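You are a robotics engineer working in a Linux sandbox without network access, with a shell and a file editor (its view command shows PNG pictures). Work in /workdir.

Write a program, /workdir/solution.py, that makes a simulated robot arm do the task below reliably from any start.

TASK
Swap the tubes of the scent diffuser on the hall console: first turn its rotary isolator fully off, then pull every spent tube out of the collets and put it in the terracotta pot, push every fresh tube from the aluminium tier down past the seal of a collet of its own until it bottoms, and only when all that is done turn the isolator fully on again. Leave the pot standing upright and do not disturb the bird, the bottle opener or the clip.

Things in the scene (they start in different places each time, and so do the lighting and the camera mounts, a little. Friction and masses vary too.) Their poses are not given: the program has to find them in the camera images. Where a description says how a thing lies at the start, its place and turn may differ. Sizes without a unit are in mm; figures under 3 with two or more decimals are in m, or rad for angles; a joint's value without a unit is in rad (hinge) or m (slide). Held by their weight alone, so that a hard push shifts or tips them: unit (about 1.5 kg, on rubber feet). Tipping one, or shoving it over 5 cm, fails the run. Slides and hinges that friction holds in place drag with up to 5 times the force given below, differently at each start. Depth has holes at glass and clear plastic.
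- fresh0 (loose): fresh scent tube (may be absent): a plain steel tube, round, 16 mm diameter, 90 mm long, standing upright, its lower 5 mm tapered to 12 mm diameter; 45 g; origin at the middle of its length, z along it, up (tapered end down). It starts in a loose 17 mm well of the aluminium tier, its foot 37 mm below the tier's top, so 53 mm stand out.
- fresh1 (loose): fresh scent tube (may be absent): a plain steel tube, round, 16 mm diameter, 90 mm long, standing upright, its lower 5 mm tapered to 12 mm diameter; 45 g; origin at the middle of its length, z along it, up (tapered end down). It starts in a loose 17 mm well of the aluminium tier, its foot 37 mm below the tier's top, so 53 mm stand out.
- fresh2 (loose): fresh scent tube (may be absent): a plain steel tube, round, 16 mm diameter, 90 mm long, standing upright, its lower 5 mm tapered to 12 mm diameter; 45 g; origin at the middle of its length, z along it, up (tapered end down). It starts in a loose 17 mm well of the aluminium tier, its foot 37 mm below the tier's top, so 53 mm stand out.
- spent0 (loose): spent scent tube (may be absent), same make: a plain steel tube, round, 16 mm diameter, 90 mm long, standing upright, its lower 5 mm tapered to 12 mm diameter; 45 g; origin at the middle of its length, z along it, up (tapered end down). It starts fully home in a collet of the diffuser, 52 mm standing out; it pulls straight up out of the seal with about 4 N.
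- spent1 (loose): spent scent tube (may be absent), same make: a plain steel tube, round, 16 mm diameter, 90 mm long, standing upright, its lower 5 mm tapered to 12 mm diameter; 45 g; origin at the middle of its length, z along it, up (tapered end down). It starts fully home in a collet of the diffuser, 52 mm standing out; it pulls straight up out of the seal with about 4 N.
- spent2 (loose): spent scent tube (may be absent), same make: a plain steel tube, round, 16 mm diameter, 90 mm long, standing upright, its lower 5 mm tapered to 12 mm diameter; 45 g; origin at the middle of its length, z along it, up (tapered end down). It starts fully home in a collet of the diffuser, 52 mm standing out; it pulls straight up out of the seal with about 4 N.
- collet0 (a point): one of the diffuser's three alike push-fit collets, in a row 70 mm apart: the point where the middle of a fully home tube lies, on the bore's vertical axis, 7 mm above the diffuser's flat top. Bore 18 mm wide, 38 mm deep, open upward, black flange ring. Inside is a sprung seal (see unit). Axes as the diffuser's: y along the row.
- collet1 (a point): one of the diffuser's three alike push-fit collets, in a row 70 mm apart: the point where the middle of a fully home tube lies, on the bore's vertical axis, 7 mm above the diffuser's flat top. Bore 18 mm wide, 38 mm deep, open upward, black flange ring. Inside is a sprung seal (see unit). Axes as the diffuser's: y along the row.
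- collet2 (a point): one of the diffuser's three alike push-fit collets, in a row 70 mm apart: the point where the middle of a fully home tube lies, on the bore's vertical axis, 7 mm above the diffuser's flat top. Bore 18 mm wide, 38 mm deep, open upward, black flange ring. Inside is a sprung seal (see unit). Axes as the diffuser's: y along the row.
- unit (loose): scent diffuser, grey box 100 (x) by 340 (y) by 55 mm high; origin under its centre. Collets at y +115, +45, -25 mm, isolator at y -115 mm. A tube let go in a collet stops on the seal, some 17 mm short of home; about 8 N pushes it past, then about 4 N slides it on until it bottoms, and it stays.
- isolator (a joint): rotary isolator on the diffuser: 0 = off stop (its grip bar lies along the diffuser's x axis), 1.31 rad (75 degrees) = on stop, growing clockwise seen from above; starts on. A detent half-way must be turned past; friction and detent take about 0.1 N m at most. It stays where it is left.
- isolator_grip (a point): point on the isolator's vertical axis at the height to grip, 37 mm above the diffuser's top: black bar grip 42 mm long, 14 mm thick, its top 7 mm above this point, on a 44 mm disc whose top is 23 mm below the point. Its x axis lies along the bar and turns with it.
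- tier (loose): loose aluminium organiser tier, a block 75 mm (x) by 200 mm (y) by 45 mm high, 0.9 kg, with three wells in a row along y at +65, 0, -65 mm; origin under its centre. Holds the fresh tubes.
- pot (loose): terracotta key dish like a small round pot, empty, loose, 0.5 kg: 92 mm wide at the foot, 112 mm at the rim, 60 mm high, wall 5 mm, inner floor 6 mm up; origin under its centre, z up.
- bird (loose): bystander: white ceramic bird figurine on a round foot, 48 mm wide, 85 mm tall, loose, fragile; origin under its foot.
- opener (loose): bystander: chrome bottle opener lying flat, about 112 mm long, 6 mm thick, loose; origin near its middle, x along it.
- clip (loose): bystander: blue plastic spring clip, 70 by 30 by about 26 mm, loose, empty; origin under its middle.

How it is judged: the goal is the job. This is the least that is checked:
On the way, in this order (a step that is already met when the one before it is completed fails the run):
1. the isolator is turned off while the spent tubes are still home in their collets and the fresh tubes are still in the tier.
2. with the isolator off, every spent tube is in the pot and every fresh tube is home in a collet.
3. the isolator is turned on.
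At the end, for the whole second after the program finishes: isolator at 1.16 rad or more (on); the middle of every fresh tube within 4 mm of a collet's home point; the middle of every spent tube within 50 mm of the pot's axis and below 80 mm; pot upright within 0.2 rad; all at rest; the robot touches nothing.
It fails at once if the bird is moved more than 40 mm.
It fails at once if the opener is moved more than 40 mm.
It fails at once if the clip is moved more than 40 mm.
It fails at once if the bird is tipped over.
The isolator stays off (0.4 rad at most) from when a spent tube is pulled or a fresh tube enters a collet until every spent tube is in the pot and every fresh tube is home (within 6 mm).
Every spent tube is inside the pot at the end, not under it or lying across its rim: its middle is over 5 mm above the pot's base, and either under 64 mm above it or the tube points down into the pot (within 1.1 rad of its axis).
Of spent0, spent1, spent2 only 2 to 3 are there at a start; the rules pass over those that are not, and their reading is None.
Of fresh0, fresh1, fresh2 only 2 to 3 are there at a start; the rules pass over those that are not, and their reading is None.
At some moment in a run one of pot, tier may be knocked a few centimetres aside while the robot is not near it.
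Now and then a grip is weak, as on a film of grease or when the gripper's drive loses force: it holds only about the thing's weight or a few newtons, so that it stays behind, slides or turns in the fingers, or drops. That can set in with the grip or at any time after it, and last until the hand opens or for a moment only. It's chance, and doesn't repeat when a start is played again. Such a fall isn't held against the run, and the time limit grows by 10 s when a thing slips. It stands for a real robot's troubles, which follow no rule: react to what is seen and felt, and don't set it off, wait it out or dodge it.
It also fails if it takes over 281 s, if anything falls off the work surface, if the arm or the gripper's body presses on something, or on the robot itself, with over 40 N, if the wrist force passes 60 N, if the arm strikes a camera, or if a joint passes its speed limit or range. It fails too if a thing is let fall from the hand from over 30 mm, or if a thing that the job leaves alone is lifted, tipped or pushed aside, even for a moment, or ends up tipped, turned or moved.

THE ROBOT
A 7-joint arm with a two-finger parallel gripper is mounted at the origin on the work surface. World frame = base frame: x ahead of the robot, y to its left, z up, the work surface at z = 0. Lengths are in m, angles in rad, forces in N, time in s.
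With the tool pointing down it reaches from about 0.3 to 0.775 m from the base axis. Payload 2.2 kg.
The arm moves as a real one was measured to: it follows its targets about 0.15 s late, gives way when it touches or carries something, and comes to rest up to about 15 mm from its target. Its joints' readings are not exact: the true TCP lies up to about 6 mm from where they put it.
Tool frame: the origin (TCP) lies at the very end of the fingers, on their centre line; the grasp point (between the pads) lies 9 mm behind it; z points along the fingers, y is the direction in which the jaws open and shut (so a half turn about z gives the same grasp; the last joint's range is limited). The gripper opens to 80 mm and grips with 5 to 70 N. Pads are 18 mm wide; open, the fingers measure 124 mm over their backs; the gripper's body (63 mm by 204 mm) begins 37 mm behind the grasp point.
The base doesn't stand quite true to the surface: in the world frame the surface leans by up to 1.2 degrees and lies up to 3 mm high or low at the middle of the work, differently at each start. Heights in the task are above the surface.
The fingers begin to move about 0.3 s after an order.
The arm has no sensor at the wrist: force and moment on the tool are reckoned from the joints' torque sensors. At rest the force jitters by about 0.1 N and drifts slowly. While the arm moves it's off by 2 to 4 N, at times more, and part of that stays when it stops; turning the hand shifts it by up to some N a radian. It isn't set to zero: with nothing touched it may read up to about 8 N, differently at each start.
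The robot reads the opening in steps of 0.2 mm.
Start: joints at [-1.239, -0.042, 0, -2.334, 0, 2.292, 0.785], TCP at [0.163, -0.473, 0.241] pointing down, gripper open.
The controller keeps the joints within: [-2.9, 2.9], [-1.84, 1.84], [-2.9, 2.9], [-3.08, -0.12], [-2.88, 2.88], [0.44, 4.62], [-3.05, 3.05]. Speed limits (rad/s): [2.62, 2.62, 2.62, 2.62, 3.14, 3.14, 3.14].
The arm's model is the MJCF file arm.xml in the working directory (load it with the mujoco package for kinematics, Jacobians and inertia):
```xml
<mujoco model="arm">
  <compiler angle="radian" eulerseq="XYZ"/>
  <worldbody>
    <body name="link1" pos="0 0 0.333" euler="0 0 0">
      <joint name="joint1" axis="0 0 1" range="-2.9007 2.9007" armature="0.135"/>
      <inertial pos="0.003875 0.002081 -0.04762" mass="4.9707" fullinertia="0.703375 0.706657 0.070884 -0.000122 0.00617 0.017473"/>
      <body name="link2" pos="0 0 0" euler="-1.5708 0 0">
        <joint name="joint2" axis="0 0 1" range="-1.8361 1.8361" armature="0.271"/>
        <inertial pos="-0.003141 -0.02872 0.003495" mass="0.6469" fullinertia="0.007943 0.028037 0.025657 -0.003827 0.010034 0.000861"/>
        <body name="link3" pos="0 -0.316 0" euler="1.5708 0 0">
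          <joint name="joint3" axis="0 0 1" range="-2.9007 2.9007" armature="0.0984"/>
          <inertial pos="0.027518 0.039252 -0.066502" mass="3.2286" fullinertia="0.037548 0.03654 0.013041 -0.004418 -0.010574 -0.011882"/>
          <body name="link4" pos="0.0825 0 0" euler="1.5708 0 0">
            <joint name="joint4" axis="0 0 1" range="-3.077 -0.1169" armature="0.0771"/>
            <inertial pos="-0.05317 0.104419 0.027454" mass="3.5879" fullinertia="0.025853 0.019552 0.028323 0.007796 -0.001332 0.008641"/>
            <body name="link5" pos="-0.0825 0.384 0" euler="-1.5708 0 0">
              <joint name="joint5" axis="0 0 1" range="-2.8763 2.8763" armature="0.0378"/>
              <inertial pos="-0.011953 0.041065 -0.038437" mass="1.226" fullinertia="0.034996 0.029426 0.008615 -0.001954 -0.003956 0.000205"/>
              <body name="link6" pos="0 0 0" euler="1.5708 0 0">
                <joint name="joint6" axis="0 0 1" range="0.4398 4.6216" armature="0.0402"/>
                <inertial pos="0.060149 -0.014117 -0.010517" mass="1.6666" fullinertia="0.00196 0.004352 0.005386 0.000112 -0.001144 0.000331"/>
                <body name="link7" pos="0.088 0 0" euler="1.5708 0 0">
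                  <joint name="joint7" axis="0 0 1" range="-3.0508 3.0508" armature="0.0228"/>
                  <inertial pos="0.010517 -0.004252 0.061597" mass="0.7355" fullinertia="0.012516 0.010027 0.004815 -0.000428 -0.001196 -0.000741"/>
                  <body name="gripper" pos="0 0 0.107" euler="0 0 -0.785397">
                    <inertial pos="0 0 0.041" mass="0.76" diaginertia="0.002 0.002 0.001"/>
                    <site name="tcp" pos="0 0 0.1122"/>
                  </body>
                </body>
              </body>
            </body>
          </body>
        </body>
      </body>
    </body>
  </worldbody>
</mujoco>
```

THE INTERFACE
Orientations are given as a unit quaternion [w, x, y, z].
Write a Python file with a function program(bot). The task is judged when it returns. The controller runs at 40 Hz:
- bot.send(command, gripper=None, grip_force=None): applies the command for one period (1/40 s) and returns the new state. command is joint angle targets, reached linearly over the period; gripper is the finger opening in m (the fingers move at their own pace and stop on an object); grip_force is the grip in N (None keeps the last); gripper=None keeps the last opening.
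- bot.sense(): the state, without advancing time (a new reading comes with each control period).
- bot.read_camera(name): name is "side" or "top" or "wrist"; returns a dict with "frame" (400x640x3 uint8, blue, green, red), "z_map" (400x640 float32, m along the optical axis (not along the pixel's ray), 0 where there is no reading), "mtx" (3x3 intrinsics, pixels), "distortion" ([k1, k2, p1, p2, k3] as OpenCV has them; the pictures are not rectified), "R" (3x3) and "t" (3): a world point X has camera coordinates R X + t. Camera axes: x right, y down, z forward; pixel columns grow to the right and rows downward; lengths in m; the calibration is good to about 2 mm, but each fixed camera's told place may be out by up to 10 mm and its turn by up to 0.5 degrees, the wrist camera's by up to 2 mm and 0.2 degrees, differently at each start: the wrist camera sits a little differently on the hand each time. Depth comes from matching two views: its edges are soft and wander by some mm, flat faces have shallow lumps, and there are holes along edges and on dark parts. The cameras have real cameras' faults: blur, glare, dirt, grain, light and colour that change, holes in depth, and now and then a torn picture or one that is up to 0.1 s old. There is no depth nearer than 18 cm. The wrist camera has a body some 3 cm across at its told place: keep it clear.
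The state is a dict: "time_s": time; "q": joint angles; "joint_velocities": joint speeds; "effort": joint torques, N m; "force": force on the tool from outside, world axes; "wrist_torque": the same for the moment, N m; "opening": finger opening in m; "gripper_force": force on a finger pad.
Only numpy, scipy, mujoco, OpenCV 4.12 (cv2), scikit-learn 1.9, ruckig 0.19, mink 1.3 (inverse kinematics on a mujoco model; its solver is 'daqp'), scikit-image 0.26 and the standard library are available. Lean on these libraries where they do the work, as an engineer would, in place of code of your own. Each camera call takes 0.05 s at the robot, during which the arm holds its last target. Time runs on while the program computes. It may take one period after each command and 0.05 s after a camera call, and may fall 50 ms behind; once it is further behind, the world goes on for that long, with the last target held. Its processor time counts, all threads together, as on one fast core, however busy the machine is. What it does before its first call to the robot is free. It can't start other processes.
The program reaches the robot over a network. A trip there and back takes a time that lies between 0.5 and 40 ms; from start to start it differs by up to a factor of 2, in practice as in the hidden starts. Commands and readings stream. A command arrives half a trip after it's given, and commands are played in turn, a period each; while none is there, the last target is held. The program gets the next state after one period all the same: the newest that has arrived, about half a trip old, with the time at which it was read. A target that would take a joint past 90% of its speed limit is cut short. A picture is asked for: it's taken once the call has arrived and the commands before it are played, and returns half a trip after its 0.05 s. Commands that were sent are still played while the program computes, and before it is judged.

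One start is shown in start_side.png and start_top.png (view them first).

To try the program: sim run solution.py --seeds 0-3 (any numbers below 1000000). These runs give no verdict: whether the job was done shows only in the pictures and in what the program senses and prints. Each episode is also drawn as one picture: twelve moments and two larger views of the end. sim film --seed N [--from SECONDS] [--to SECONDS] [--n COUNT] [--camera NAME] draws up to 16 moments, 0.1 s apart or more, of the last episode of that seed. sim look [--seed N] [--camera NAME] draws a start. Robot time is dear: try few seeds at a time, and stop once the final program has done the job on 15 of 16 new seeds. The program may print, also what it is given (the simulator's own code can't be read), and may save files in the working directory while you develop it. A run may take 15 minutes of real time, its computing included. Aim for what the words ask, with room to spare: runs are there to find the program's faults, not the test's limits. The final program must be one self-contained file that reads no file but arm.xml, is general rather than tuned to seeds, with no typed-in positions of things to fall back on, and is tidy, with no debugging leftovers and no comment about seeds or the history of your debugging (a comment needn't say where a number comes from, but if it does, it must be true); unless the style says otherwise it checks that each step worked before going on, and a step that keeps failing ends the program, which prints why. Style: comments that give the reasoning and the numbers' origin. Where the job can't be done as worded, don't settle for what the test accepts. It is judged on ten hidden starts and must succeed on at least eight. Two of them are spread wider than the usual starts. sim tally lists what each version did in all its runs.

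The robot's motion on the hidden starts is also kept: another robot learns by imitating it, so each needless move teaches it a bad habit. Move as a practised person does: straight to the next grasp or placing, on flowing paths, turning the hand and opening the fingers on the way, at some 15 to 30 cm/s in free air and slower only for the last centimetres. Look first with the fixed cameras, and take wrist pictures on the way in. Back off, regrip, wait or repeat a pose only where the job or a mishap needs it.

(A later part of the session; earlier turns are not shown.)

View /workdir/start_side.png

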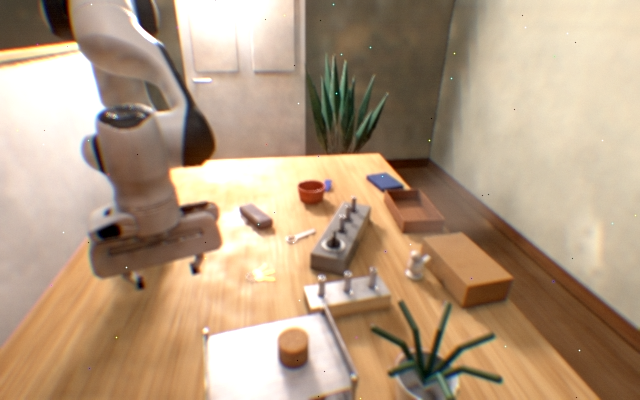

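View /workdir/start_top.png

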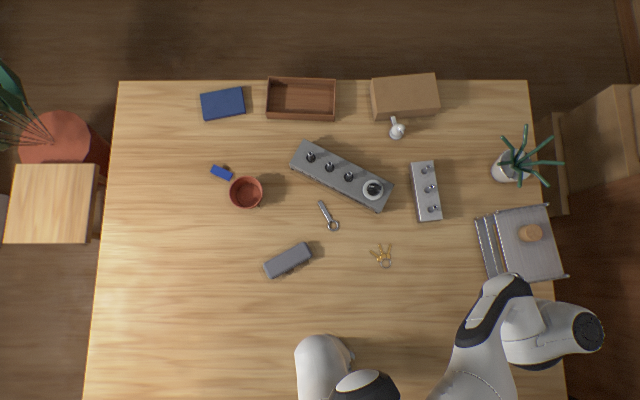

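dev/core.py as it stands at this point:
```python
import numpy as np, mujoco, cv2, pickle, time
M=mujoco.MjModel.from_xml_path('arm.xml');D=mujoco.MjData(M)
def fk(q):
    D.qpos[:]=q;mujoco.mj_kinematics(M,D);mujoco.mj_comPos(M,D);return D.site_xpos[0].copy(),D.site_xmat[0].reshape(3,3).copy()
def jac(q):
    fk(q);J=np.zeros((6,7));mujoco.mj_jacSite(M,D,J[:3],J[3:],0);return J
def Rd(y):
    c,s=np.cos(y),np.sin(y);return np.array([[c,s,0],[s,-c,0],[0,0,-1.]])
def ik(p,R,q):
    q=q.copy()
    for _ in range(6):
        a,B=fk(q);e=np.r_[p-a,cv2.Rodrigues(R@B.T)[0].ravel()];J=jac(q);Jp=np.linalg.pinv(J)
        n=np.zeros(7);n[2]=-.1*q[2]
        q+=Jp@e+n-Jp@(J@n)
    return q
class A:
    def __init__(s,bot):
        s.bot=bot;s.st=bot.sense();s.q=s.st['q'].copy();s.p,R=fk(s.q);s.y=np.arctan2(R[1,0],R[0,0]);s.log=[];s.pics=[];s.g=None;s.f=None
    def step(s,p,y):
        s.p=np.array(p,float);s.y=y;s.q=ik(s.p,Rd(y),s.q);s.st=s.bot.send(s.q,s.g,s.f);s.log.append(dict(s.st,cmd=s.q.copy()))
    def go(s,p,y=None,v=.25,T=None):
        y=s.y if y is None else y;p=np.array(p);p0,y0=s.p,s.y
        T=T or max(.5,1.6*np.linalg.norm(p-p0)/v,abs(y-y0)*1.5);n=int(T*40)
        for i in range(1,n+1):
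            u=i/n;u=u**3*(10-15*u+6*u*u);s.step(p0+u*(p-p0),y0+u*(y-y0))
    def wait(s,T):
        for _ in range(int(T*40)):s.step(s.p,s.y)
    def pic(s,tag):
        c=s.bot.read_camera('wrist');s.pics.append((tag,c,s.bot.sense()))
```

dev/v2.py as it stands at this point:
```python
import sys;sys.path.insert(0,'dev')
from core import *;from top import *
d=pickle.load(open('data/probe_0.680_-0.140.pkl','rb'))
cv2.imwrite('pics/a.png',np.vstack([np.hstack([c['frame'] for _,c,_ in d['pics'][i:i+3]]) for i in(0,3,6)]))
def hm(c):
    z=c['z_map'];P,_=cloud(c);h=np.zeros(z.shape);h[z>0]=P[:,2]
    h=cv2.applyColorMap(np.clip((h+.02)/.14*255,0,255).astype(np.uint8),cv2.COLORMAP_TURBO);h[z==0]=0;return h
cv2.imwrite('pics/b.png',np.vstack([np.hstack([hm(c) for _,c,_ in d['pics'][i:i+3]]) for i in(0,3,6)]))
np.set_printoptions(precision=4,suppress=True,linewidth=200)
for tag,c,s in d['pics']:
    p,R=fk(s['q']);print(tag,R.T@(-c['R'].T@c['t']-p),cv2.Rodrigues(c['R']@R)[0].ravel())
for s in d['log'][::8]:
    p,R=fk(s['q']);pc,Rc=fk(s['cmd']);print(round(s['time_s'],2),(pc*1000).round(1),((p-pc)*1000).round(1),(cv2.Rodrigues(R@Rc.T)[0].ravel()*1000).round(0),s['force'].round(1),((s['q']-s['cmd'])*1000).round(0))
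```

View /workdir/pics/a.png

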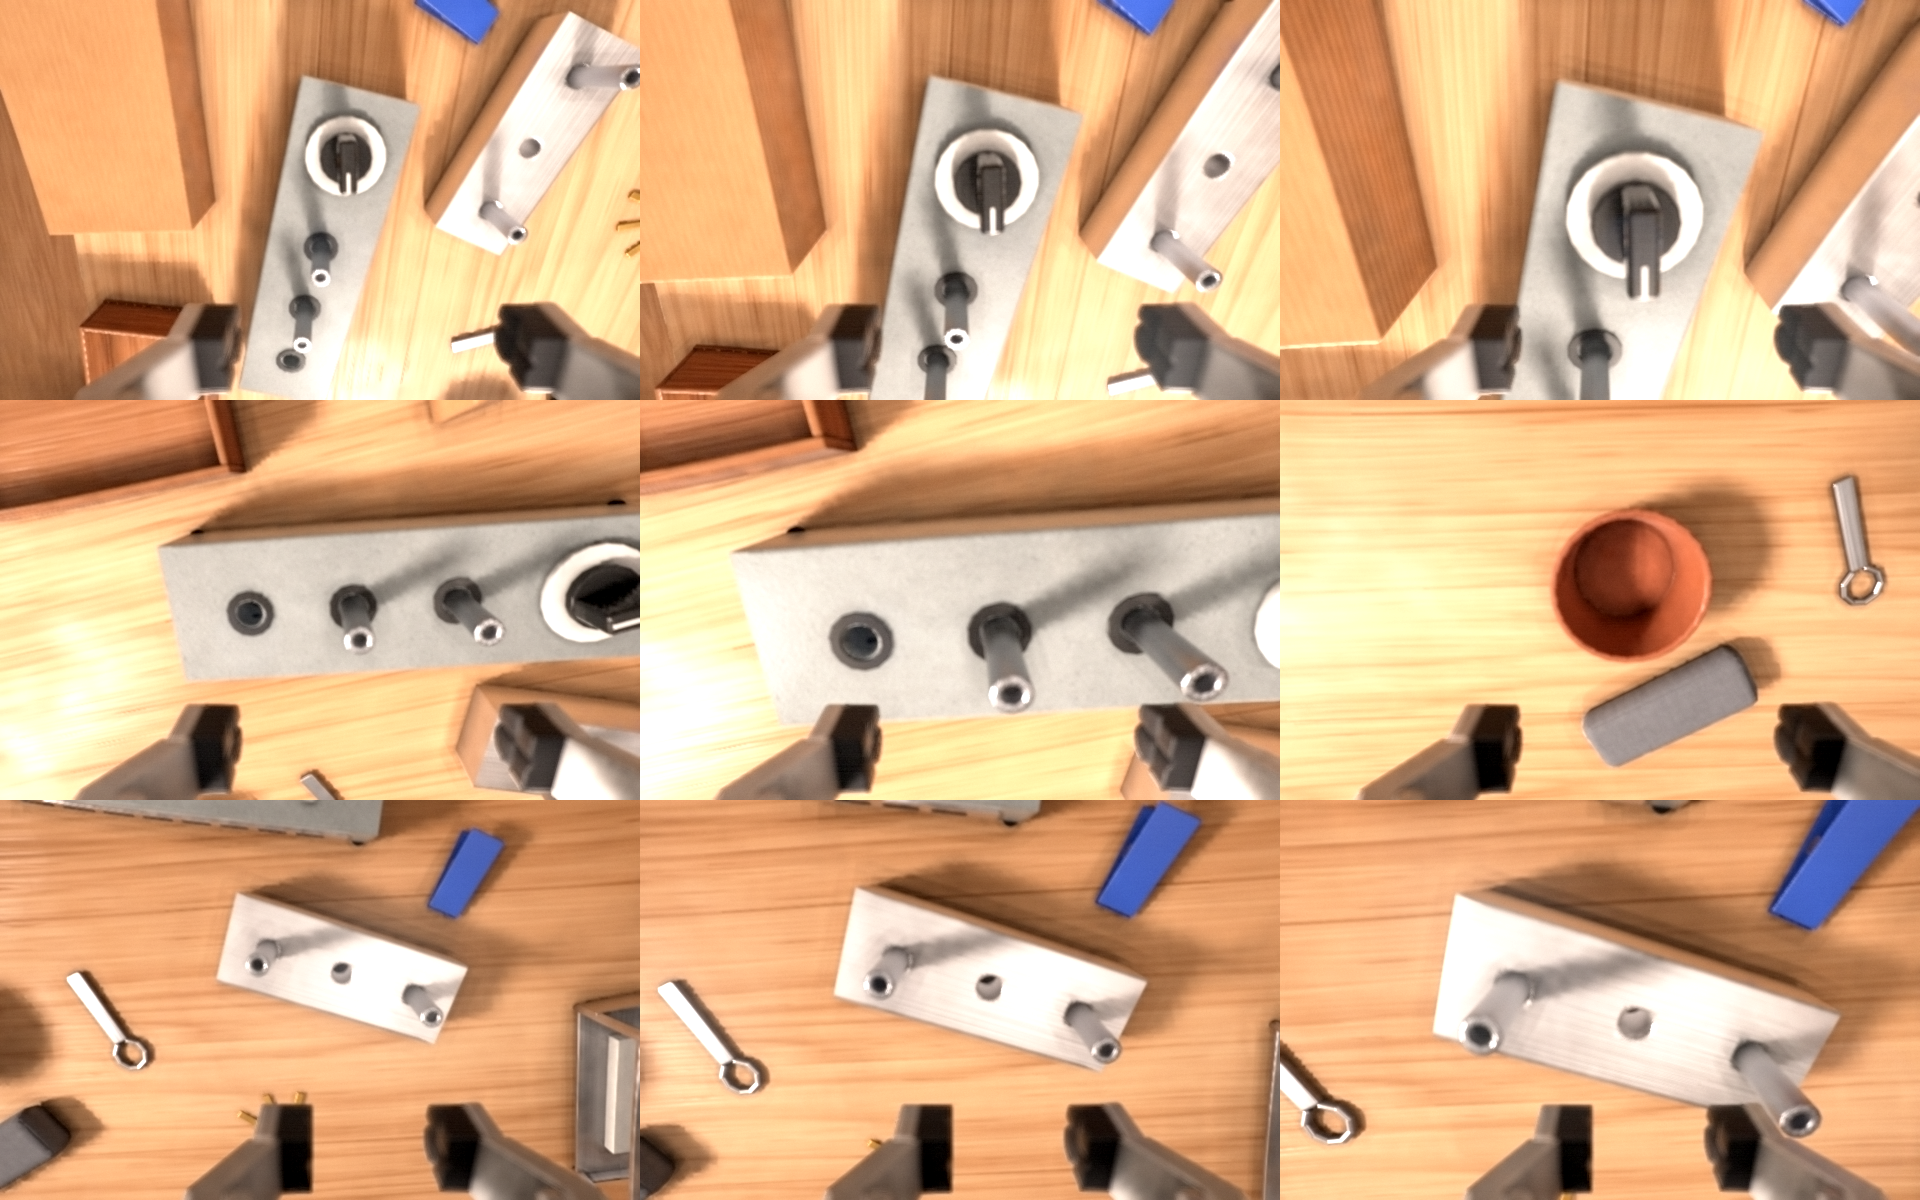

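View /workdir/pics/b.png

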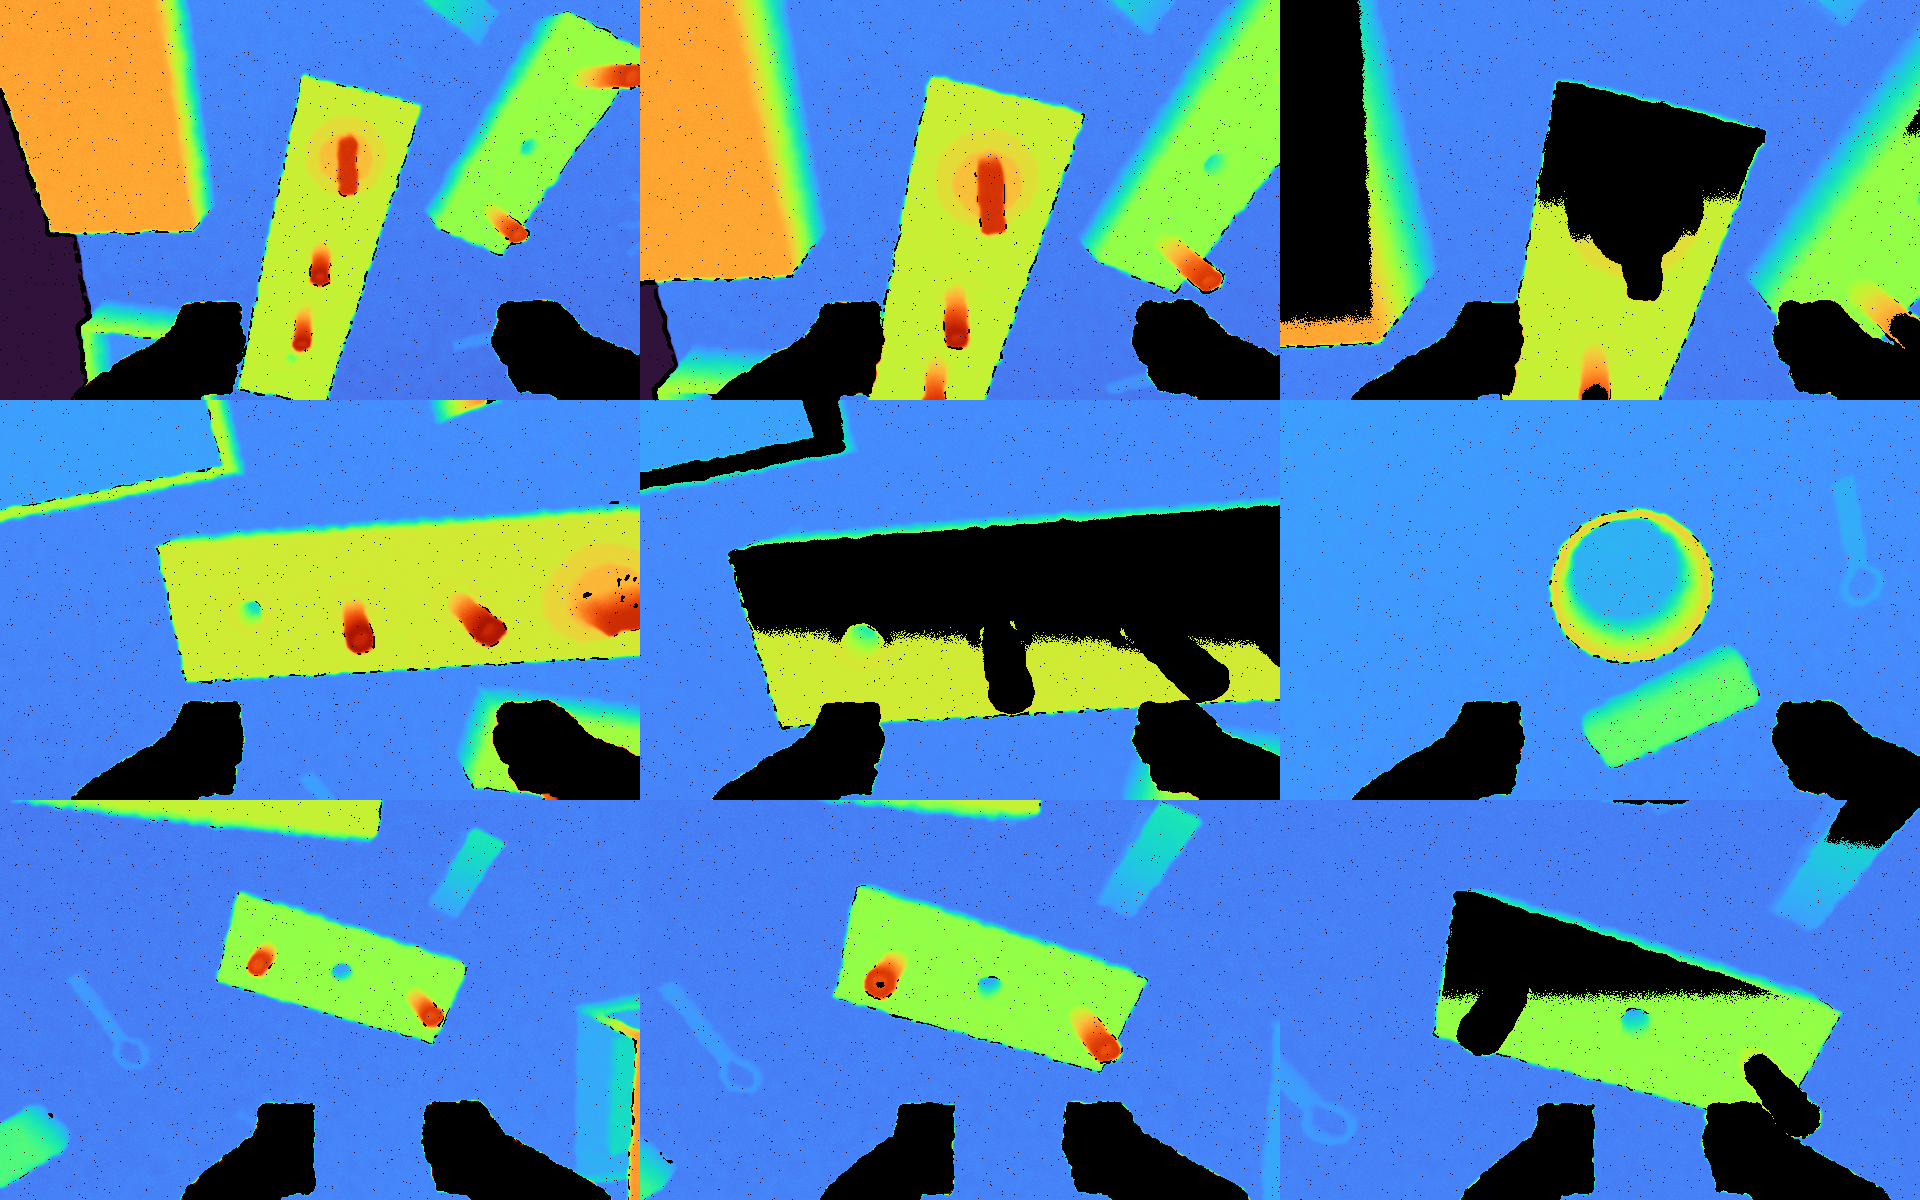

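```bash
cd /workdir; cat > dev/fit.py <<'E'
import sys,glob;sys.path.insert(0,'dev')
from core import *
from scipy.signal import savgol_filter
from scipy.optimize import least_squares
np.set_printoptions(precision=3,suppress=True,linewidth=200)
for f in glob.glob('data/probe*'):
  L=pickle.load(open(f,'rb'))['log']
  t=np.array([s['time_s'] for s in L]);q=np.array([s['q'] for s in L]);v=np.array([s['joint_velocities'] for s in L]);c=np.array([s['cmd'] for s in L])
  a=savgol_filter(v,5,2,deriv=1,delta=.025,axis=0);good=np.convolve(np.r_[0,np.diff(t)>.04],np.ones(9),'same')==0
  print(np.unique(np.diff(t).round(3),return_counts=True))
  Js=[];Ms=[]
  for x,w,aa in zip(q,v,a):
    Js.append(jac(x));mujoco.mj_forward(M,D);o=np.zeros(7);mujoco.mj_mulM(M,D,o,aa);Ms.append(o)
  Js=np.array(Js);Ma=np.array(Ms);mask=(abs(v)>.02)&good[:,None]
  for dl in(0,.5,1,1.5,2):
    cc=np.stack([np.interp(np.arange(len(t))-dl,np.arange(len(t)),c[:,j]) for j in range(7)],1);e=cc-q
    def res(x):
      Kq,Dq,F,b=x[:28].reshape(4,7);kx=np.repeat(x[28:30],3);dx=np.repeat(x[30:32],3)
      w=np.einsum('nij,nj->ni',Js,e)*kx-np.einsum('nij,nj->ni',Js,v)*dx
      r=Kq*e-Dq*v+np.einsum('nij,ni->nj',Js,w)-F*np.sign(v)-b-Ma
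      return np.r_[r[mask],(Kq/x0[:7]-1)*30]
    x0=np.r_[40,30,50,25,35,25,10,4,6,5,5,3,2,1,np.ones(7)*.5,np.zeros(7),750,15,37,2]
    r=least_squares(res,x0,loss='soft_l1',f_scale=.1);print(dl,r.cost,r.fun.std())
    if dl in(.5,1,1.5):print(r.x[:28].reshape(4,7),r.x[28:])
E
OMP_NUM_THREADS=1 python dev/fit.py
```

```text
(array([0.025, 0.1  , 0.108]), array([1177,    6,    2]))
0 41.10653509379827 0.9183660677689288
0.5 38.92052449993123 0.8619506721562631
[[ 39.836  33.257  69.642   1.159  35.     24.642   9.903]
 [  9.758   6.57    6.371   2.454 292.339   3.541   1.795]
 [  0.675   0.762   0.975   0.208 230.586   0.646   0.263]
 [  0.085  -0.846  -0.031   0.163 -37.679  -0.219   0.045]] [259.738   5.814  20.836   1.199]
1 36.44406857339964 0.8111010322376303
[[  39.883   34.65    72.144    3.058   35.      24.919    9.955]
 [   9.456    6.547    5.833    3.016 -239.005    3.49     1.677]
 [   0.674    0.812    1.062    0.264  104.23     0.715    0.3  ]
 [   0.084   -0.921   -0.043    0.167 -244.686   -0.19     0.053]] [296.741   7.233  21.599   1.429]
1.5 34.10778020688688 0.7364744513950279
[[ 39.898  36.021  73.422   6.212  35.     24.962   9.97 ]
 [  9.086   6.497   5.276   3.745 143.783   3.375   1.554]
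 [  0.672   0.863   1.128   0.346 167.262   0.789   0.337]
 [  0.084  -1.002  -0.058   0.171 -14.712  -0.156   0.06 ]] [338.659   8.725  22.31    1.627]
2 31.646557158310113 0.638230187772305
(array([0.025, 0.092, 0.1  ]), array([1236,    4,    4]))
0 39.99386685082943 0.9144100661744121
0.5 37.67229828524658 0.8782648477695891
[[ 39.902  30.04   63.68   -1.661  35.     24.991   9.966]
 [  9.176   6.063   1.166   1.395 -17.819   3.154   1.841]
 [  0.682   0.781   1.088   0.097  27.339   0.693   0.232]
 [  0.079  -1.045  -0.026   0.403   3.422  -0.119   0.043]] [301.017   5.36   26.577   0.978]
1 35.35297998204923 0.8289017109009087
[[  39.888   30.067   63.057   -0.649   35.      25.081    9.974]
 [   8.723    5.808    0.681    1.708 -372.887    3.173    1.711]
 [   0.666    0.819    1.104    0.119  -40.423    0.676    0.267]
 [   0.074   -1.126   -0.031    0.433 -132.903   -0.109    0.049]] [340.345   6.743  27.536   1.188]
1.5 33.41389239099012 0.7708504053646927
[[  39.865   30.108   62.57     0.954   35.      27.15     9.978]
 [   8.298    5.543    0.699    2.131 -149.428    3.381    1.588]
 [   0.65     0.865    1.111    0.16    43.778    0.74     0.3  ]
 [   0.074   -1.22    -0.033    0.467   -5.416   -0.104    0.053]] [386.99    8.1    28.31    1.345]
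2 31.37913329672603 0.7098323342227076
(array([0.025, 0.092, 0.1  ]), array([1195,    7,    1]))
0 38.22086721705147 0.9072176175073865
0.5 36.133273680601256 0.8796879375331861
[[  39.935   37.017   77.951    1.718   35.      24.793    9.963]
 [   9.592    7.066    2.689    2.591 -188.519    3.591    1.759]
 [   0.752    0.814    1.177    0.285 -138.775    0.64     0.259]
 [   0.029   -0.923   -0.106    0.216  126.2     -0.17     0.047]] [282.829   5.744  20.925   1.099]
1 33.76543312156312 0.8325500799007319
[[  39.933   38.698   79.56     3.884   35.      24.912    9.973]
 [   9.232    7.051    1.952    3.189 -177.257    3.44     1.624]
 [   0.741    0.877    1.234    0.332  -71.679    0.713    0.301]
 [   0.028   -1.008   -0.116    0.222 -173.147   -0.113    0.055]] [322.117   7.294  21.696   1.347]
1.5 31.554191035692963 0.7733268459398576
[[ 39.925  40.753  80.371   7.062  35.     24.946   9.979]
 [  8.831   7.063   1.436   3.909 -43.203   3.237   1.496]
 [  0.732   0.943   1.272   0.397  53.605   0.787   0.337]
 [  0.026  -1.1    -0.123   0.231  17.703  -0.052   0.061]] [365.093   8.735  22.119   1.528]
2 29.29651572524424 0.716128799034812
```

```bash
cd /workdir; cat > dev/exc.py <<'E'
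E
(cat dev/core.py; cat <<'E'
def program(bot):
    a=A(bot);a.go([.3,-.35,.3],-.5);a.go([.52,0,.3],0);a.wait(.5);q0=a.q.copy()
    rng=np.random.default_rng(0);w=rng.uniform(.8,6,(4,7));ph=rng.uniform(0,6,(4,7))
    for i in range(600):
        t=i/40;env=min(1,t,15-t);q=q0+env*(np.sin(w*t+ph)*.09/w).sum(0)*np.array([1,.7,1,1,2,2,3])
        a.st=bot.send(q);a.log.append(dict(a.st,cmd=q))
    pickle.dump(dict(log=a.log),open(f'data/exc_{a.st["force"][0]:.3f}.pkl','wb'))
E
) > dev/exc.py; sim run dev/exc.py --seeds 3-4
cat > dev/fit.py <<'E'
import sys,glob;sys.path.insert(0,'dev')
from core import *
from scipy.signal import savgol_filter
from scipy.optimize import least_squares
np.set_printoptions(precision=3,suppress=True,linewidth=200)
for f in glob.glob('data/exc*'):
  L=pickle.load(open(f,'rb'))['log']
  t=np.array([s['time_s'] for s in L]);q=np.array([s['q'] for s in L]);v=np.array([s['joint_velocities'] for s in L]);c=np.array([s['cmd'] for s in L])
  a=savgol_filter(v,5,2,deriv=1,delta=.025,axis=0)
  Js=[];Ms=[]
  for x,w,aa in zip(q,v,a):
    Js.append(jac(x));D.qvel[:]=w;mujoco.mj_forward(M,D);o=np.zeros(7);mujoco.mj_mulM(M,D,o,aa);b1=D.qfrc_bias.copy();D.qvel[:]=0;mujoco.mj_forward(M,D);Ms.append(o+b1-D.qfrc_bias)
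  Js=np.array(Js);Ma=np.array(Ms);mask=(abs(v)>.03)
  for dl in(1,1.5,2,2.5,3,3.5):
    cc=np.stack([np.interp(np.arange(len(t))-dl,np.arange(len(t)),c[:,j]) for j in range(7)],1);e=cc-q
    def res(x):
      Kq,Dq,F,b=x[:28].reshape(4,7);kx=np.repeat(x[28:30],3);dx=np.repeat(x[30:32],3)
      w=np.einsum('nij,nj->ni',Js,e)*kx-np.einsum('nij,nj->ni',Js,v)*dx
      r=Kq*e-Dq*v+np.einsum('nij,ni->nj',Js,w)-F*np.sign(v)-b-Ma
      return r[mask]
    x0=np.r_[40,30,50,25,35,25,10,4,6,5,5,3,2,1,np.ones(7)*.5,np.zeros(7),750,15,37,2]
    r=least_squares(lambda x:np.r_[res(x),(x[:7]/x0[:7]-1)*100],x0,loss='linear');print(dl,r.cost,r.fun.std())
    print(r.x[:28].reshape(4,7),r.x[28:])
E
OMP_NUM_THREADS=1 python dev/fit.py
```

```text
seed 3: ran (20.67 s)
  peaks (forces smoothed over 0.04 s; joint_speed as a share of its limit): {'wrist_N': 1.73, 'joint_speed': 0.26}
seed 4: ran (20.67 s)
  peaks (forces smoothed over 0.04 s; joint_speed as a share of its limit): {'wrist_N': 1.72, 'joint_speed': 0.26}
seed 3 drawn, picture: /workdir/pics/film_17_3.png
seed 4 drawn, picture: /workdir/pics/film_17_4.png
2 run
1 226.40071516711814 0.3712662852966917
[[39.847 30.071 49.674 24.936 34.82  24.908  9.975]
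 [ 8.131  5.288  5.208  6.345  6.174  4.445  2.121]
 [ 0.359  0.65   0.758  0.529  0.707  0.777  0.276]
 [ 0.122 -0.658 -0.111  0.2    0.192 -0.036 -0.02 ]] [258.651   3.02   26.103   0.286]
1.5 204.9778081446814 0.35326473927467367
[[39.88  30.069 49.707 24.956 34.875 24.935  9.979]
 [ 7.511  5.039  4.674  6.054  5.78   4.164  2.007]
 [ 0.394  0.668  0.777  0.572  0.752  0.839  0.314]
 [ 0.121 -0.71  -0.114  0.227  0.207 -0.033 -0.01 ]] [293.3     4.843  27.49    0.569]
2 191.85169490251994 0.3417668128546054
[[39.909 30.066 49.731 24.978 34.922 24.958  9.984]
 [ 6.846  4.787  4.137  5.722  5.371  3.874  1.891]
 [ 0.437  0.691  0.796  0.626  0.807  0.915  0.36 ]
 [ 0.117 -0.775 -0.118  0.261  0.226 -0.029  0.002]] [336.059   7.094  29.048   0.884]
2.5 188.65297449264423 0.33890581968448386
[[39.933 30.064 49.751 24.997 34.958 24.977  9.987]
 [ 6.171  4.548  3.58   5.344  4.945  3.567  1.773]
 [ 0.477  0.712  0.81   0.678  0.86   0.987  0.404]
 [ 0.114 -0.843 -0.121  0.296  0.244 -0.027  0.014]] [380.118   9.289  29.71    1.135]
3 201.88502433655788 0.3505898396582656
[[39.955 30.063 49.764 25.016 34.986 24.991  9.991]
 [ 5.462  4.297  3.022  4.919  4.524  3.292  1.677]
 [ 0.521  0.74   0.819  0.742  0.914  1.061  0.441]
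 [ 0.113 -0.927 -0.121  0.34   0.262 -0.026  0.024]] [432.323  11.247  30.251   1.288]
3.5 228.79316478154178 0.37322336512126314
[[39.971 30.066 49.774 25.03  35.002 25.     9.993]
 [ 4.79   4.05   2.465  4.485  4.119  3.057  1.606]
 [ 0.553  0.761  0.819  0.795  0.946  1.104  0.454]
 [ 0.116 -1.005 -0.114  0.38   0.273 -0.029  0.025]] [479.072  12.049  29.229   1.221]
1 226.27895289107371 0.3709406709475643
[[39.851 30.07  49.673 24.937 34.82  24.908  9.975]
 [ 8.106  5.31   5.222  6.373  6.172  4.449  2.12 ]
 [ 0.371  0.652  0.758  0.522  0.708  0.777  0.276]
 [ 0.122 -0.657 -0.109  0.196  0.192 -0.036 -0.019]] [258.449   3.052  26.023   0.294]
1.5 204.9089808293729 0.35299058360343666
[[39.884 30.068 49.706 24.957 34.875 24.935  9.979]
 [ 7.49   5.059  4.694  6.078  5.778  4.168  2.005]
 [ 0.406  0.67   0.776  0.566  0.752  0.838  0.314]
 [ 0.119 -0.709 -0.113  0.223  0.207 -0.033 -0.01 ]] [293.02    4.884  27.397   0.579]
2 191.7755906617817 0.3414911756977548
[[39.913 30.065 49.73  24.978 34.922 24.958  9.984]
 [ 6.828  4.804  4.164  5.742  5.368  3.878  1.889]
 [ 0.448  0.696  0.795  0.621  0.808  0.915  0.361]
 [ 0.115 -0.774 -0.117  0.256  0.226 -0.03   0.002]] [335.708   7.149  28.941   0.896]
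2.5 188.4969239827708 0.3385595613390494
[[39.936 30.064 49.75  24.997 34.958 24.977  9.988]
 [ 6.156  4.564  3.615  5.361  4.943  3.571  1.77 ]
 [ 0.488  0.718  0.807  0.674  0.86   0.987  0.405]
 [ 0.112 -0.842 -0.12   0.292  0.245 -0.027  0.014]] [379.744   9.361  29.595   1.149]
3 201.5560330379397 0.35009098309941244
[[39.957 30.063 49.763 25.016 34.986 24.991  9.991]
 [ 5.451  4.309  3.064  4.935  4.522  3.296  1.673]
 [ 0.532  0.747  0.817  0.739  0.915  1.062  0.443]
 [ 0.109 -0.925 -0.12   0.336  0.263 -0.026  0.024]] [432.008  11.348  30.134   1.305]
3.5 228.26016821943915 0.3725616242797421
[[39.973 30.066 49.774 25.029 35.002 25.     9.993]
 [ 4.782  4.06   2.511  4.499  4.117  3.06   1.601]
 [ 0.564  0.77   0.816  0.793  0.948  1.105  0.457]
 [ 0.112 -1.003 -0.114  0.377  0.274 -0.029  0.026]] [478.953  12.188  29.12    1.242]
```

```bash
cd /workdir; cat > dev/model.py <<'E'
import sys,glob;sys.path.insert(0,'dev')
from core import *
KQ=np.array([40,30,50,25,35,25,10.])
class Sim:
    def __init__(s,x,q):
        s.m=mujoco.MjModel.from_xml_path('arm.xml');s.m.opt.gravity[:]=0;s.m.opt.timestep=.005;s.m.opt.integrator=3
        s.d=mujoco.MjData(s.m);s.d.qpos[:]=q;s.m.dof_damping[:]=abs(x[:7]);s.m.dof_frictionloss[:]=abs(x[7:14]);s.b=x[14:21]
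        s.m.dof_solimp[:,:2]=.99;s.m.dof_solref[:,0]=.01
        s.kx=np.repeat(x[21:23],3);s.dx=np.repeat(x[23:25],3);s.dl=x[25];s.m.dof_armature[:]+=abs(x[26:33]);s.h=[q.copy()]*8;s.J=np.zeros((6,7));s.ext=np.zeros(6)
    def send(s,c):
        s.h=s.h[1:]+[c.copy()];m,d,J=s.m,s.d,s.J
        for k in range(5):
            u=6+(k+1)/5-s.dl;i=int(u);cc=s.h[i]+(u-i)*(s.h[min(i+1,7)]-s.h[i])
            mujoco.mj_step1(m,d);mujoco.mj_jacSite(m,d,J[:3],J[3:],0);e=cc-d.qpos
            d.qfrc_applied[:]=KQ*e+J.T@(s.kx*(J@e)-s.dx*(J@d.qvel)+s.ext)-s.b
            mujoco.mj_step2(m,d)
        return d.qpos.copy()
def run(x,L):
    s=Sim(x,L[0]['q']);o=[];t=L[0]['time_s']-.025;last=L[0]['cmd']
    for l in L:
        for _ in range(int(round((l['time_s']-t)/.025))-1):s.send(last)
        t=l['time_s'];last=l['cmd'];o.append(s.send(last)-l['q'])
    return np.array(o)
if __name__=='__main__':
    from scipy.optimize import least_squares
    from multiprocessing import Pool
    np.set_printoptions(precision=3,suppress=True,linewidth=200)
    Ls=[pickle.load(open(f,'rb'))['log'] for f in (glob.glob('data/exc*')[0],'data/probe_0.680_-0.140.pkl')]
    def res(x):return np.concatenate([run(x,L).ravel() for L in Ls])*1000
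    x0=np.r_[4,6,5,5,3,2,1,.5,.8,.8,.7,.8,1,.4,.1,-.8,-.1,.3,.2,0,0,400,15,37,2,2,np.ones(7)*.05]
    sc=np.maximum(abs(x0),.3)
    with Pool(4) as p:
        def jf(x):
            r=p.map(res,[x]+[x+np.eye(len(x))[i]*sc[i]*.02 for i in range(len(x))]);return np.stack([(r[i+1]-r[0])/(sc[i]*.02) for i in range(len(x))],1)
        r=least_squares(res,x0,jf,x_scale=sc,max_nfev=12,verbose=1)
    print(r.x[:21].reshape(3,7),r.x[21:]);np.save('data/model.npy',r.x)
    for L in Ls:print(run(r.x,L).std(0)*1000)
E
time OMP_NUM_THREADS=1 OPENBLAS_NUM_THREADS=1 python dev/model.py
```

```text
The maximum number of function evaluations is exceeded.
Function evaluations 12, initial cost 4.6937e+05, final cost 4.8054e+04, first-order optimality 5.07e+03.
[[ 5.859  6.156  5.199  4.226  3.368  2.513  0.928]
 [ 0.723  0.842  0.792  0.875  0.964  0.967  0.545]
 [ 0.102 -0.82   0.009  0.053  0.291 -0.203  0.06 ]] [481.521  14.276  32.538   2.376   2.975  -0.014   0.002  -0.008   0.031   0.075   0.062   0.079]
[2.488 2.227 2.816 2.602 3.199 2.798 3.33 ]
[1.341 2.601 1.28  3.692 1.138 1.671 2.425]

real	0m31.342s
user	1m36.370s
sys	0m0.448s
```

```bash
cd /workdir; mkdir -p src; cat > src/a_arm.py <<'E'
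"""Swap the tubes of the scent diffuser.

The top camera gives the layout; the wrist camera, read on the way in, gives each grasp and
placing to about a millimetre in the hand's own frame, so that the errors of the joint readings
drop out.  Positions are in the "work frame": the base frame, levelled to the surface that the
top camera sees.  Units are m, rad, N and s.
"""
from collections import deque
from dataclasses import dataclass

import cv2
import mink
import mujoco
import numpy as np
import ruckig
from scipy.spatial.transform import Rotation

cv2.setNumThreads(1)

# ---------------------------------------------------------------- sizes, from the task sheet
TUBE_LENGTH, TUBE_RADIUS = 0.090, 0.008
UNIT_SIZE, COLLET_YS, ISOLATOR_Y = (0.100, 0.340, 0.055), (0.115, 0.045, -0.025), -0.115
TIER_SIZE, WELL_YS = (0.075, 0.200, 0.045), (0.065, 0.0, -0.065)
COLLET_TUBE_TOP = UNIT_SIZE[2] + 0.052
WELL_TUBE_TOP = TIER_SIZE[2] + 0.053
BAR_TOP, BAR_THICKNESS, ISOLATOR_TRAVEL = UNIT_SIZE[2] + 0.044, 0.014, 1.31
POT_HEIGHT, POT_RADIUS, POT_FLOOR = 0.060, 0.056, 0.006
PERIOD = 1 / 40


class Failure(Exception):
    """A step that kept failing; it ends the program."""


def unit_vector(angle):
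    return np.array([np.cos(angle), np.sin(angle)])


def wrap(angle, period=2 * np.pi):
    return (angle + period / 2) % period - period / 2


# ---------------------------------------------------------------- motion
class Profile:
    """A jerk-limited reference for a few coordinates, which can be re-aimed in mid-move."""

    def __init__(self, start, acceleration, jerk):
        self.size = len(start)
        self.position, self.goal = np.array(start, float), np.array(start, float)
        self.velocity, self.acceleration = np.zeros(self.size), np.zeros(self.size)
        self.limits = acceleration, jerk
        self.planner, self.path = ruckig.Ruckig(self.size), ruckig.Trajectory(self.size)
        self.time = self.duration = 0.0

    def aim(self, goal, speed, end_velocity=0.0, duration=0.0):
        self.goal = np.array(goal, float).reshape(self.size)
        way = self.goal - self.position
        # Sharing the speed out among the axes keeps it near `speed` on diagonals too.
        share = np.maximum(np.abs(way) / (np.linalg.norm(way) + 1e-9), 0.3)
        job = ruckig.InputParameter(self.size)
        job.current_position, job.current_velocity = self.position, self.velocity
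        job.current_acceleration = self.acceleration
        job.target_position, job.target_velocity = self.goal, [end_velocity] * self.size
        job.max_velocity = np.maximum(speed * share, abs(end_velocity) * 1.001)
        job.max_acceleration, job.max_jerk = ([limit] * self.size for limit in self.limits)
        job.synchronization = ruckig.Synchronization.Phase
        if duration > 0:
            job.minimum_duration = duration
        self.planner.calculate(job, self.path)
        self.time, self.duration = 0.0, self.path.duration

    def hold(self, position):
        self.position, self.goal = (np.array(position, float).reshape(self.size) for _ in range(2))
        self.velocity, self.acceleration = np.zeros(self.size), np.zeros(self.size)
        self.time = self.duration = 0.0

    def advance(self, dt):
        if self.time < self.duration:
            self.time = min(self.time + dt, self.duration)
            self.position, self.velocity, self.acceleration = map(np.array, self.path.at_time(self.time))
        else:
            self.hold(self.goal)

    @property
    def time_left(self):
        return self.duration - self.time

    @property
    def distance_left(self):
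        return np.linalg.norm(self.goal - self.position)


class Arm:
    """Makes the soft arm follow three overlapping references: across, up, and turning.

    The arm acts as a spring and damper (joint part plus Cartesian part) with dry friction.  The
    numbers below were fitted to logged free motion.  Each target is offset by the stretch which
    that spring needs to supply inertia, damping and friction; a slow integral takes up the rest.
    """

    JOINT_STIFFNESS = np.array([40.0, 30, 50, 25, 35, 25, 10])
    TOOL_STIFFNESS = np.repeat([480.0, 14.3], 3)
    JOINT_DAMPING = np.array([5.9, 6.2, 5.2, 4.2, 3.4, 2.5, 0.9])
    TOOL_DAMPING = np.repeat([32.5, 2.4], 3)
    FRICTION = np.array([0.72, 0.84, 0.79, 0.87, 0.96, 0.97, 0.54])
    BIAS = np.array([0.1, -0.82, 0.0, 0.05, 0.29, -0.2, 0.06])
    DELAY = 0.075  # from giving a target to reading its effect (same fit)
    PICTURE_HOLD = 0.075  # the target stands still for about this long during a camera call

    def __init__(self, bot, model, frame):
        self.bot, self.model, self.frame = bot, model, frame
        self.data = mujoco.MjData(model)
        self.state = bot.sense()
        self.reference = mink.Configuration(model, self.state["q"].copy())
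        self.reach = mink.FrameTask("tcp", "site", position_cost=1.0, orientation_cost=0.5)
        # The spare degree of freedom goes to keeping the elbow up (joint 3 near zero).
        self.posture = mink.PostureTask(model, cost=[0, 0, 0.003, 0, 0, 0, 0])
        self.posture.set_target(np.zeros(7))
        self.ranges = [mink.ConfigurationLimit(model, min_distance_from_limits=0.08)]
        self._read_pose()
        self.across = Profile(self.position[:2], 0.7, 4.0)
        self.up = Profile(self.position[2:], 0.8, 6.0)
        lean = np.cross([0, 0, -1], self.rotation[:, 2])
        self.turn = Profile([np.arctan2(self.rotation[1, 0], self.rotation[0, 0]), *lean[:2]], 3.0, 15.0)
        self.clock = 0.0
        self.history = deque([(0.0, self.state["q"].copy(), self.position)], maxlen=12)
        self.integral = np.zeros(7)
        self.lag = np.zeros(3)  # reference minus reading, at the TCP
        self.yielding = False  # while touching something: no feedback, so the arm can give way
        self.opening = self.grip_force = None

    def _read_pose(self):
        self.data.qpos[:] = self.state["q"]
        mujoco.mj_kinematics(self.model, self.data)
        self.position = self.frame.to_work(self.data.site_xpos[0])
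        self.rotation = self.frame.axes.T @ self.data.site_xmat[0].reshape(3, 3)

    @staticmethod
    def orientation(yaw, lean_x=0.0, lean_y=0.0):
        """Tool axes: pointing down with x at `yaw`, then leant about a level axis."""
        c, s = unit_vector(yaw)
        return Rotation.from_rotvec([lean_x, lean_y, 0]).as_matrix() @ [[c, s, 0], [s, -c, 0], [0, 0, -1]]

    def step(self, dt=PERIOD):
        """Moves the references on by `dt` and sends one command."""
        for profile in (self.across, self.up, self.turn):
            profile.advance(dt)
        self.clock += dt
        point = np.r_[self.across.position, self.up.position]
        axes = self.frame.axes
        self.reach.set_target(mink.SE3.from_rotation_and_translation(
            mink.SO3.from_matrix(axes @ self.orientation(*self.turn.position)), self.frame.to_base(point)))
        before = self.reference.q
        for _ in range(2):
            change = mink.solve_ik(self.reference, [self.reach, self.posture], 1.0, "daqp",
                                   damping=1e-4, limits=self.ranges)
            self.reference.integrate_inplace(change, 1.0)
        q = self.reference.q
        speed = (q - before) / dt
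        self.history.append((self.clock, q, point))

        data = self.reference.data
        jacobian, inertial = np.zeros((6, 7)), np.zeros(7)
        mujoco.mj_jacSite(self.model, data, jacobian[:3], jacobian[3:], 0)
        mujoco.mj_forward(self.model, data)
        push = np.r_[axes @ np.r_[self.across.acceleration, self.up.acceleration], 0, 0, self.turn.acceleration[0]]
        mujoco.mj_mulM(self.model, data, inertial, np.linalg.pinv(jacobian, rcond=0.02) @ push)
        stiffness = np.diag(self.JOINT_STIFFNESS) + jacobian.T * self.TOOL_STIFFNESS @ jacobian
        damping = np.diag(self.JOINT_DAMPING) + jacobian.T * self.TOOL_DAMPING @ jacobian

        error = np.zeros(7) if self.yielding else self._delayed(1, dt) - self.state["q"]
        self.integral = np.clip(self.integral + KI * PERIOD * stiffness @ error, -1.5, 1.5)
        # Friction is met in the direction each joint ought to go, its error included.
        friction = AL * self.FRICTION * np.tanh((speed + LAM * error) / V0)
        torque = inertial + damping @ speed + friction + self.BIAS + self.integral
        target = q + KP * error + np.linalg.solve(stiffness, torque)
        self.state = self.bot.send(np.clip(target, *self.model.jnt_range.T), self.opening, self.grip_force)
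        self._read_pose()
        self.lag = self._delayed(2, 0.0) - self.position

    def _delayed(self, field, extra):
        """The reference (joints or TCP) that the newest reading should show."""
        times = [entry[0] for entry in self.history]
        values = np.array([entry[field] for entry in self.history])
        return np.array([np.interp(self.clock - extra - self.DELAY, times, column) for column in values.T])

    def picture(self, camera):
        """Takes a picture without stopping: the held target is that of the middle of the hold."""
        self.step(PERIOD + self.PICTURE_HOLD / 2)
        shot = self.bot.read_camera(camera)
        yielding, self.yielding = self.yielding, True  # the reading is stale for one step
        self.step(PERIOD + self.PICTURE_HOLD / 2)
        self.yielding = yielding
        return shot


class Frame:
    """The work frame: the base frame tilted and raised onto the plane z = a x + b y + c."""

    def __init__(self, a, b, c):
        normal = np.array([-a, -b, 1.0]) / np.linalg.norm([a, b, 1.0])
        self.axes = Rotation.from_rotvec(np.cross([0, 0, 1], normal)).as_matrix()
        self.origin = np.array([0, 0, c])

    def to_work(self, point):
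        return (point - self.origin) @ self.axes

    def to_base(self, point):
        return self.axes @ point + self.origin
KI,AL,LAM,V0,KP=1.5,.85,3.,.02,.3
E
cat > dev/tune.py <<'E'
import sys;sys.path[:0]=['dev','src']
import model,a_arm as S,numpy as np,mujoco,time
np.set_printoptions(precision=2,suppress=True,linewidth=200)
class Bot:
    def __init__(s,x):
        q=np.array([-1.239,-.042,0,-2.334,0,2.292,.785]);s.s=model.Sim(x,q);s.q=q;s.c=q
    def sense(s):return {'q':s.q}
    def send(s,c,g,f):s.c=c;s.q=s.s.send(c);return s.sense()
    def read_camera(s,n):
        for _ in range(3):s.s.send(s.c)
def trial(x,verbose=False):
    a=S.Arm(Bot(x),mujoco.MjModel.from_xml_path('arm.xml'),S.Frame(0,0,0));E=[];F=[];T=[]
    for p,y in(([.66,-.25],-1.4),([.68,-.1],0),([.44,.16],0),([.68,0],0),([.5,-.27],0),([.6,.1],0),([.38,.33],0)):
        a.up.aim(.2,.2)
        while a.up.position[0]<.18:a.step()
        a.across.aim(p,.28);a.turn.aim([y,0,0],1.3)
        while a.across.distance_left>.06:a.step();T.append(a.lag)
        a.picture('w')
        while a.across.distance_left>.01:a.step()
        a.up.aim(.08,.15);a.picture('w')
        while a.up.position[0]>.14:a.step()
        a.picture('w');a.across.aim(np.array(p)+[.002,-.002],.1)
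        while a.up.time_left>0:
            a.step()
            if verbose:print(a.position*1000,a.lag*1000)
            if a.up.position[0]<.11:E.append(a.lag)
        for i in range(12):
            a.step()
            if verbose:print('   ',a.lag*1000)
            if i>3:F.append(a.lag)
    return np.r_[np.abs(T).max(0),np.abs(E).max(0),np.abs(F).max(0),np.sqrt(np.mean(np.square(F),0))]*1000
x=np.load('data/model.npy')
x2=x.copy();x2[7:14]*=.75;x2[25]=3.6;x2[14:21]+=[.1,.3,0,-.2,0,.1,0]
x3=x.copy();x3[7:14]*=1.2;x3[25]=2.4;x3[21]=400
if __name__=='__main__':
  for P in [(1.5,.85,3,.02,.3),(1.5,.85,3,.02,0),(3,.85,3,.02,.3),(1.5,.85,6,.02,.3),(1.5,.85,3,.01,.3),(1.5,.85,3,.02,.8),(1.5,1,3,.02,.3),(1.5,.85,1,.005,.5),(3,.85,6,.02,.8)]:
    S.KI,S.AL,S.LAM,S.V0,S.KP=P;t=time.time();print(P)
    for xx in(x,x2,x3):print('   ',trial(xx))
  print(time.time()-t)
E
export OMP_NUM_THREADS=1 OPENBLAS_NUM_THREADS=1; python dev/tune.py
```

```text
(1.5, 0.85, 3, 0.02, 0.3)
    [1.46 1.88 1.76 1.07 0.78 2.   0.85 0.87 0.4  0.62 0.43 0.24]
    [3.   3.1  3.2  0.82 0.58 2.05 0.91 0.49 2.26 0.47 0.25 1.78]
    [2.59 2.87 2.71 2.1  1.34 1.52 1.91 1.25 0.55 1.48 0.59 0.27]
(1.5, 0.85, 3, 0.02, 0)
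    [1.6  2.16 1.98 1.23 0.93 2.25 1.05 0.9  0.6  0.66 0.44 0.32]
    [3.39 3.17 3.54 0.81 0.61 2.16 0.6  0.57 2.5  0.34 0.25 2.  ]
    [2.96 3.18 3.02 2.49 1.56 1.01 2.38 1.46 0.55 1.77 0.69 0.28]
(3, 0.85, 3, 0.02, 0.3)
    [1.84 2.04 2.31 1.01 0.86 2.48 0.6  0.79 0.37 0.53 0.31 0.22]
    [2.9  3.27 3.17 1.16 0.63 3.5  0.97 0.39 2.79 0.5  0.19 1.7 ]
    [3.01 3.35 2.63 1.91 1.33 2.34 1.36 1.09 0.81 1.02 0.4  0.5 ]
(1.5, 0.85, 6, 0.02, 0.3)
    [1.46 1.87 1.68 1.07 0.81 2.   0.68 0.61 0.38 0.48 0.3  0.21]
    [3.   2.75 3.2  0.86 0.73 2.05 0.67 0.73 2.13 0.38 0.26 1.48]
    [2.62 2.87 2.71 2.06 1.43 1.5  1.52 1.23 0.27 1.14 0.52 0.12]
(1.5, 0.85, 3, 0.01, 0.3)
    [1.42 1.84 1.55 1.01 0.75 2.19 0.62 0.62 0.37 0.41 0.29 0.28]
    [3.01 2.71 3.07 0.96 0.86 2.03 0.7  0.42 2.32 0.38 0.22 1.59]
    [2.56 2.83 2.71 1.96 1.37 1.5  1.52 1.3  0.25 1.12 0.49 0.11]
(1.5, 0.85, 3, 0.02, 0.8)
    [1.37 1.62 1.49 1.02 1.06 1.44 0.81 0.86 1.29 0.53 0.28 0.75]
    [2.84 3.15 3.04 1.12 1.73 2.13 1.37 1.31 3.2  0.75 0.47 1.79]
    [2.43 2.43 2.38 1.9  1.51 2.11 1.75 1.01 0.94 1.21 0.46 0.6 ]
(1.5, 1, 3, 0.02, 0.3)
    [1.69 1.61 1.9  0.83 0.98 2.42 0.45 0.98 0.7  0.26 0.47 0.56]
    [2.44 2.15 2.81 1.35 0.87 2.6  0.86 0.57 2.63 0.52 0.29 1.72]
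    [1.66 2.35 2.01 1.52 1.08 1.63 1.71 1.31 0.41 1.3  0.62 0.2 ]
(1.5, 0.85, 1, 0.005, 0.5)
    [1.27 1.7  1.42 0.91 0.73 1.98 0.51 0.62 0.66 0.41 0.29 0.5 ]
    [2.85 2.59 2.92 1.12 1.33 2.06 1.09 0.5  2.56 0.63 0.28 1.8 ]
    [2.4  2.67 2.57 1.82 1.42 1.87 1.48 1.32 0.43 1.21 0.49 0.22]
(3, 0.85, 6, 0.02, 0.8)
    [1.65 1.72 2.01 0.94 1.53 1.83 0.87 1.08 1.41 0.43 0.33 0.77]
    [3.15 2.65 4.74 1.48 2.7  2.55 1.34 1.32 3.67 0.54 0.68 1.71]
    [2.92 2.73 2.33 1.97 1.44 2.74 1.66 0.9  1.41 0.81 0.36 0.96]
3.306905746459961
```

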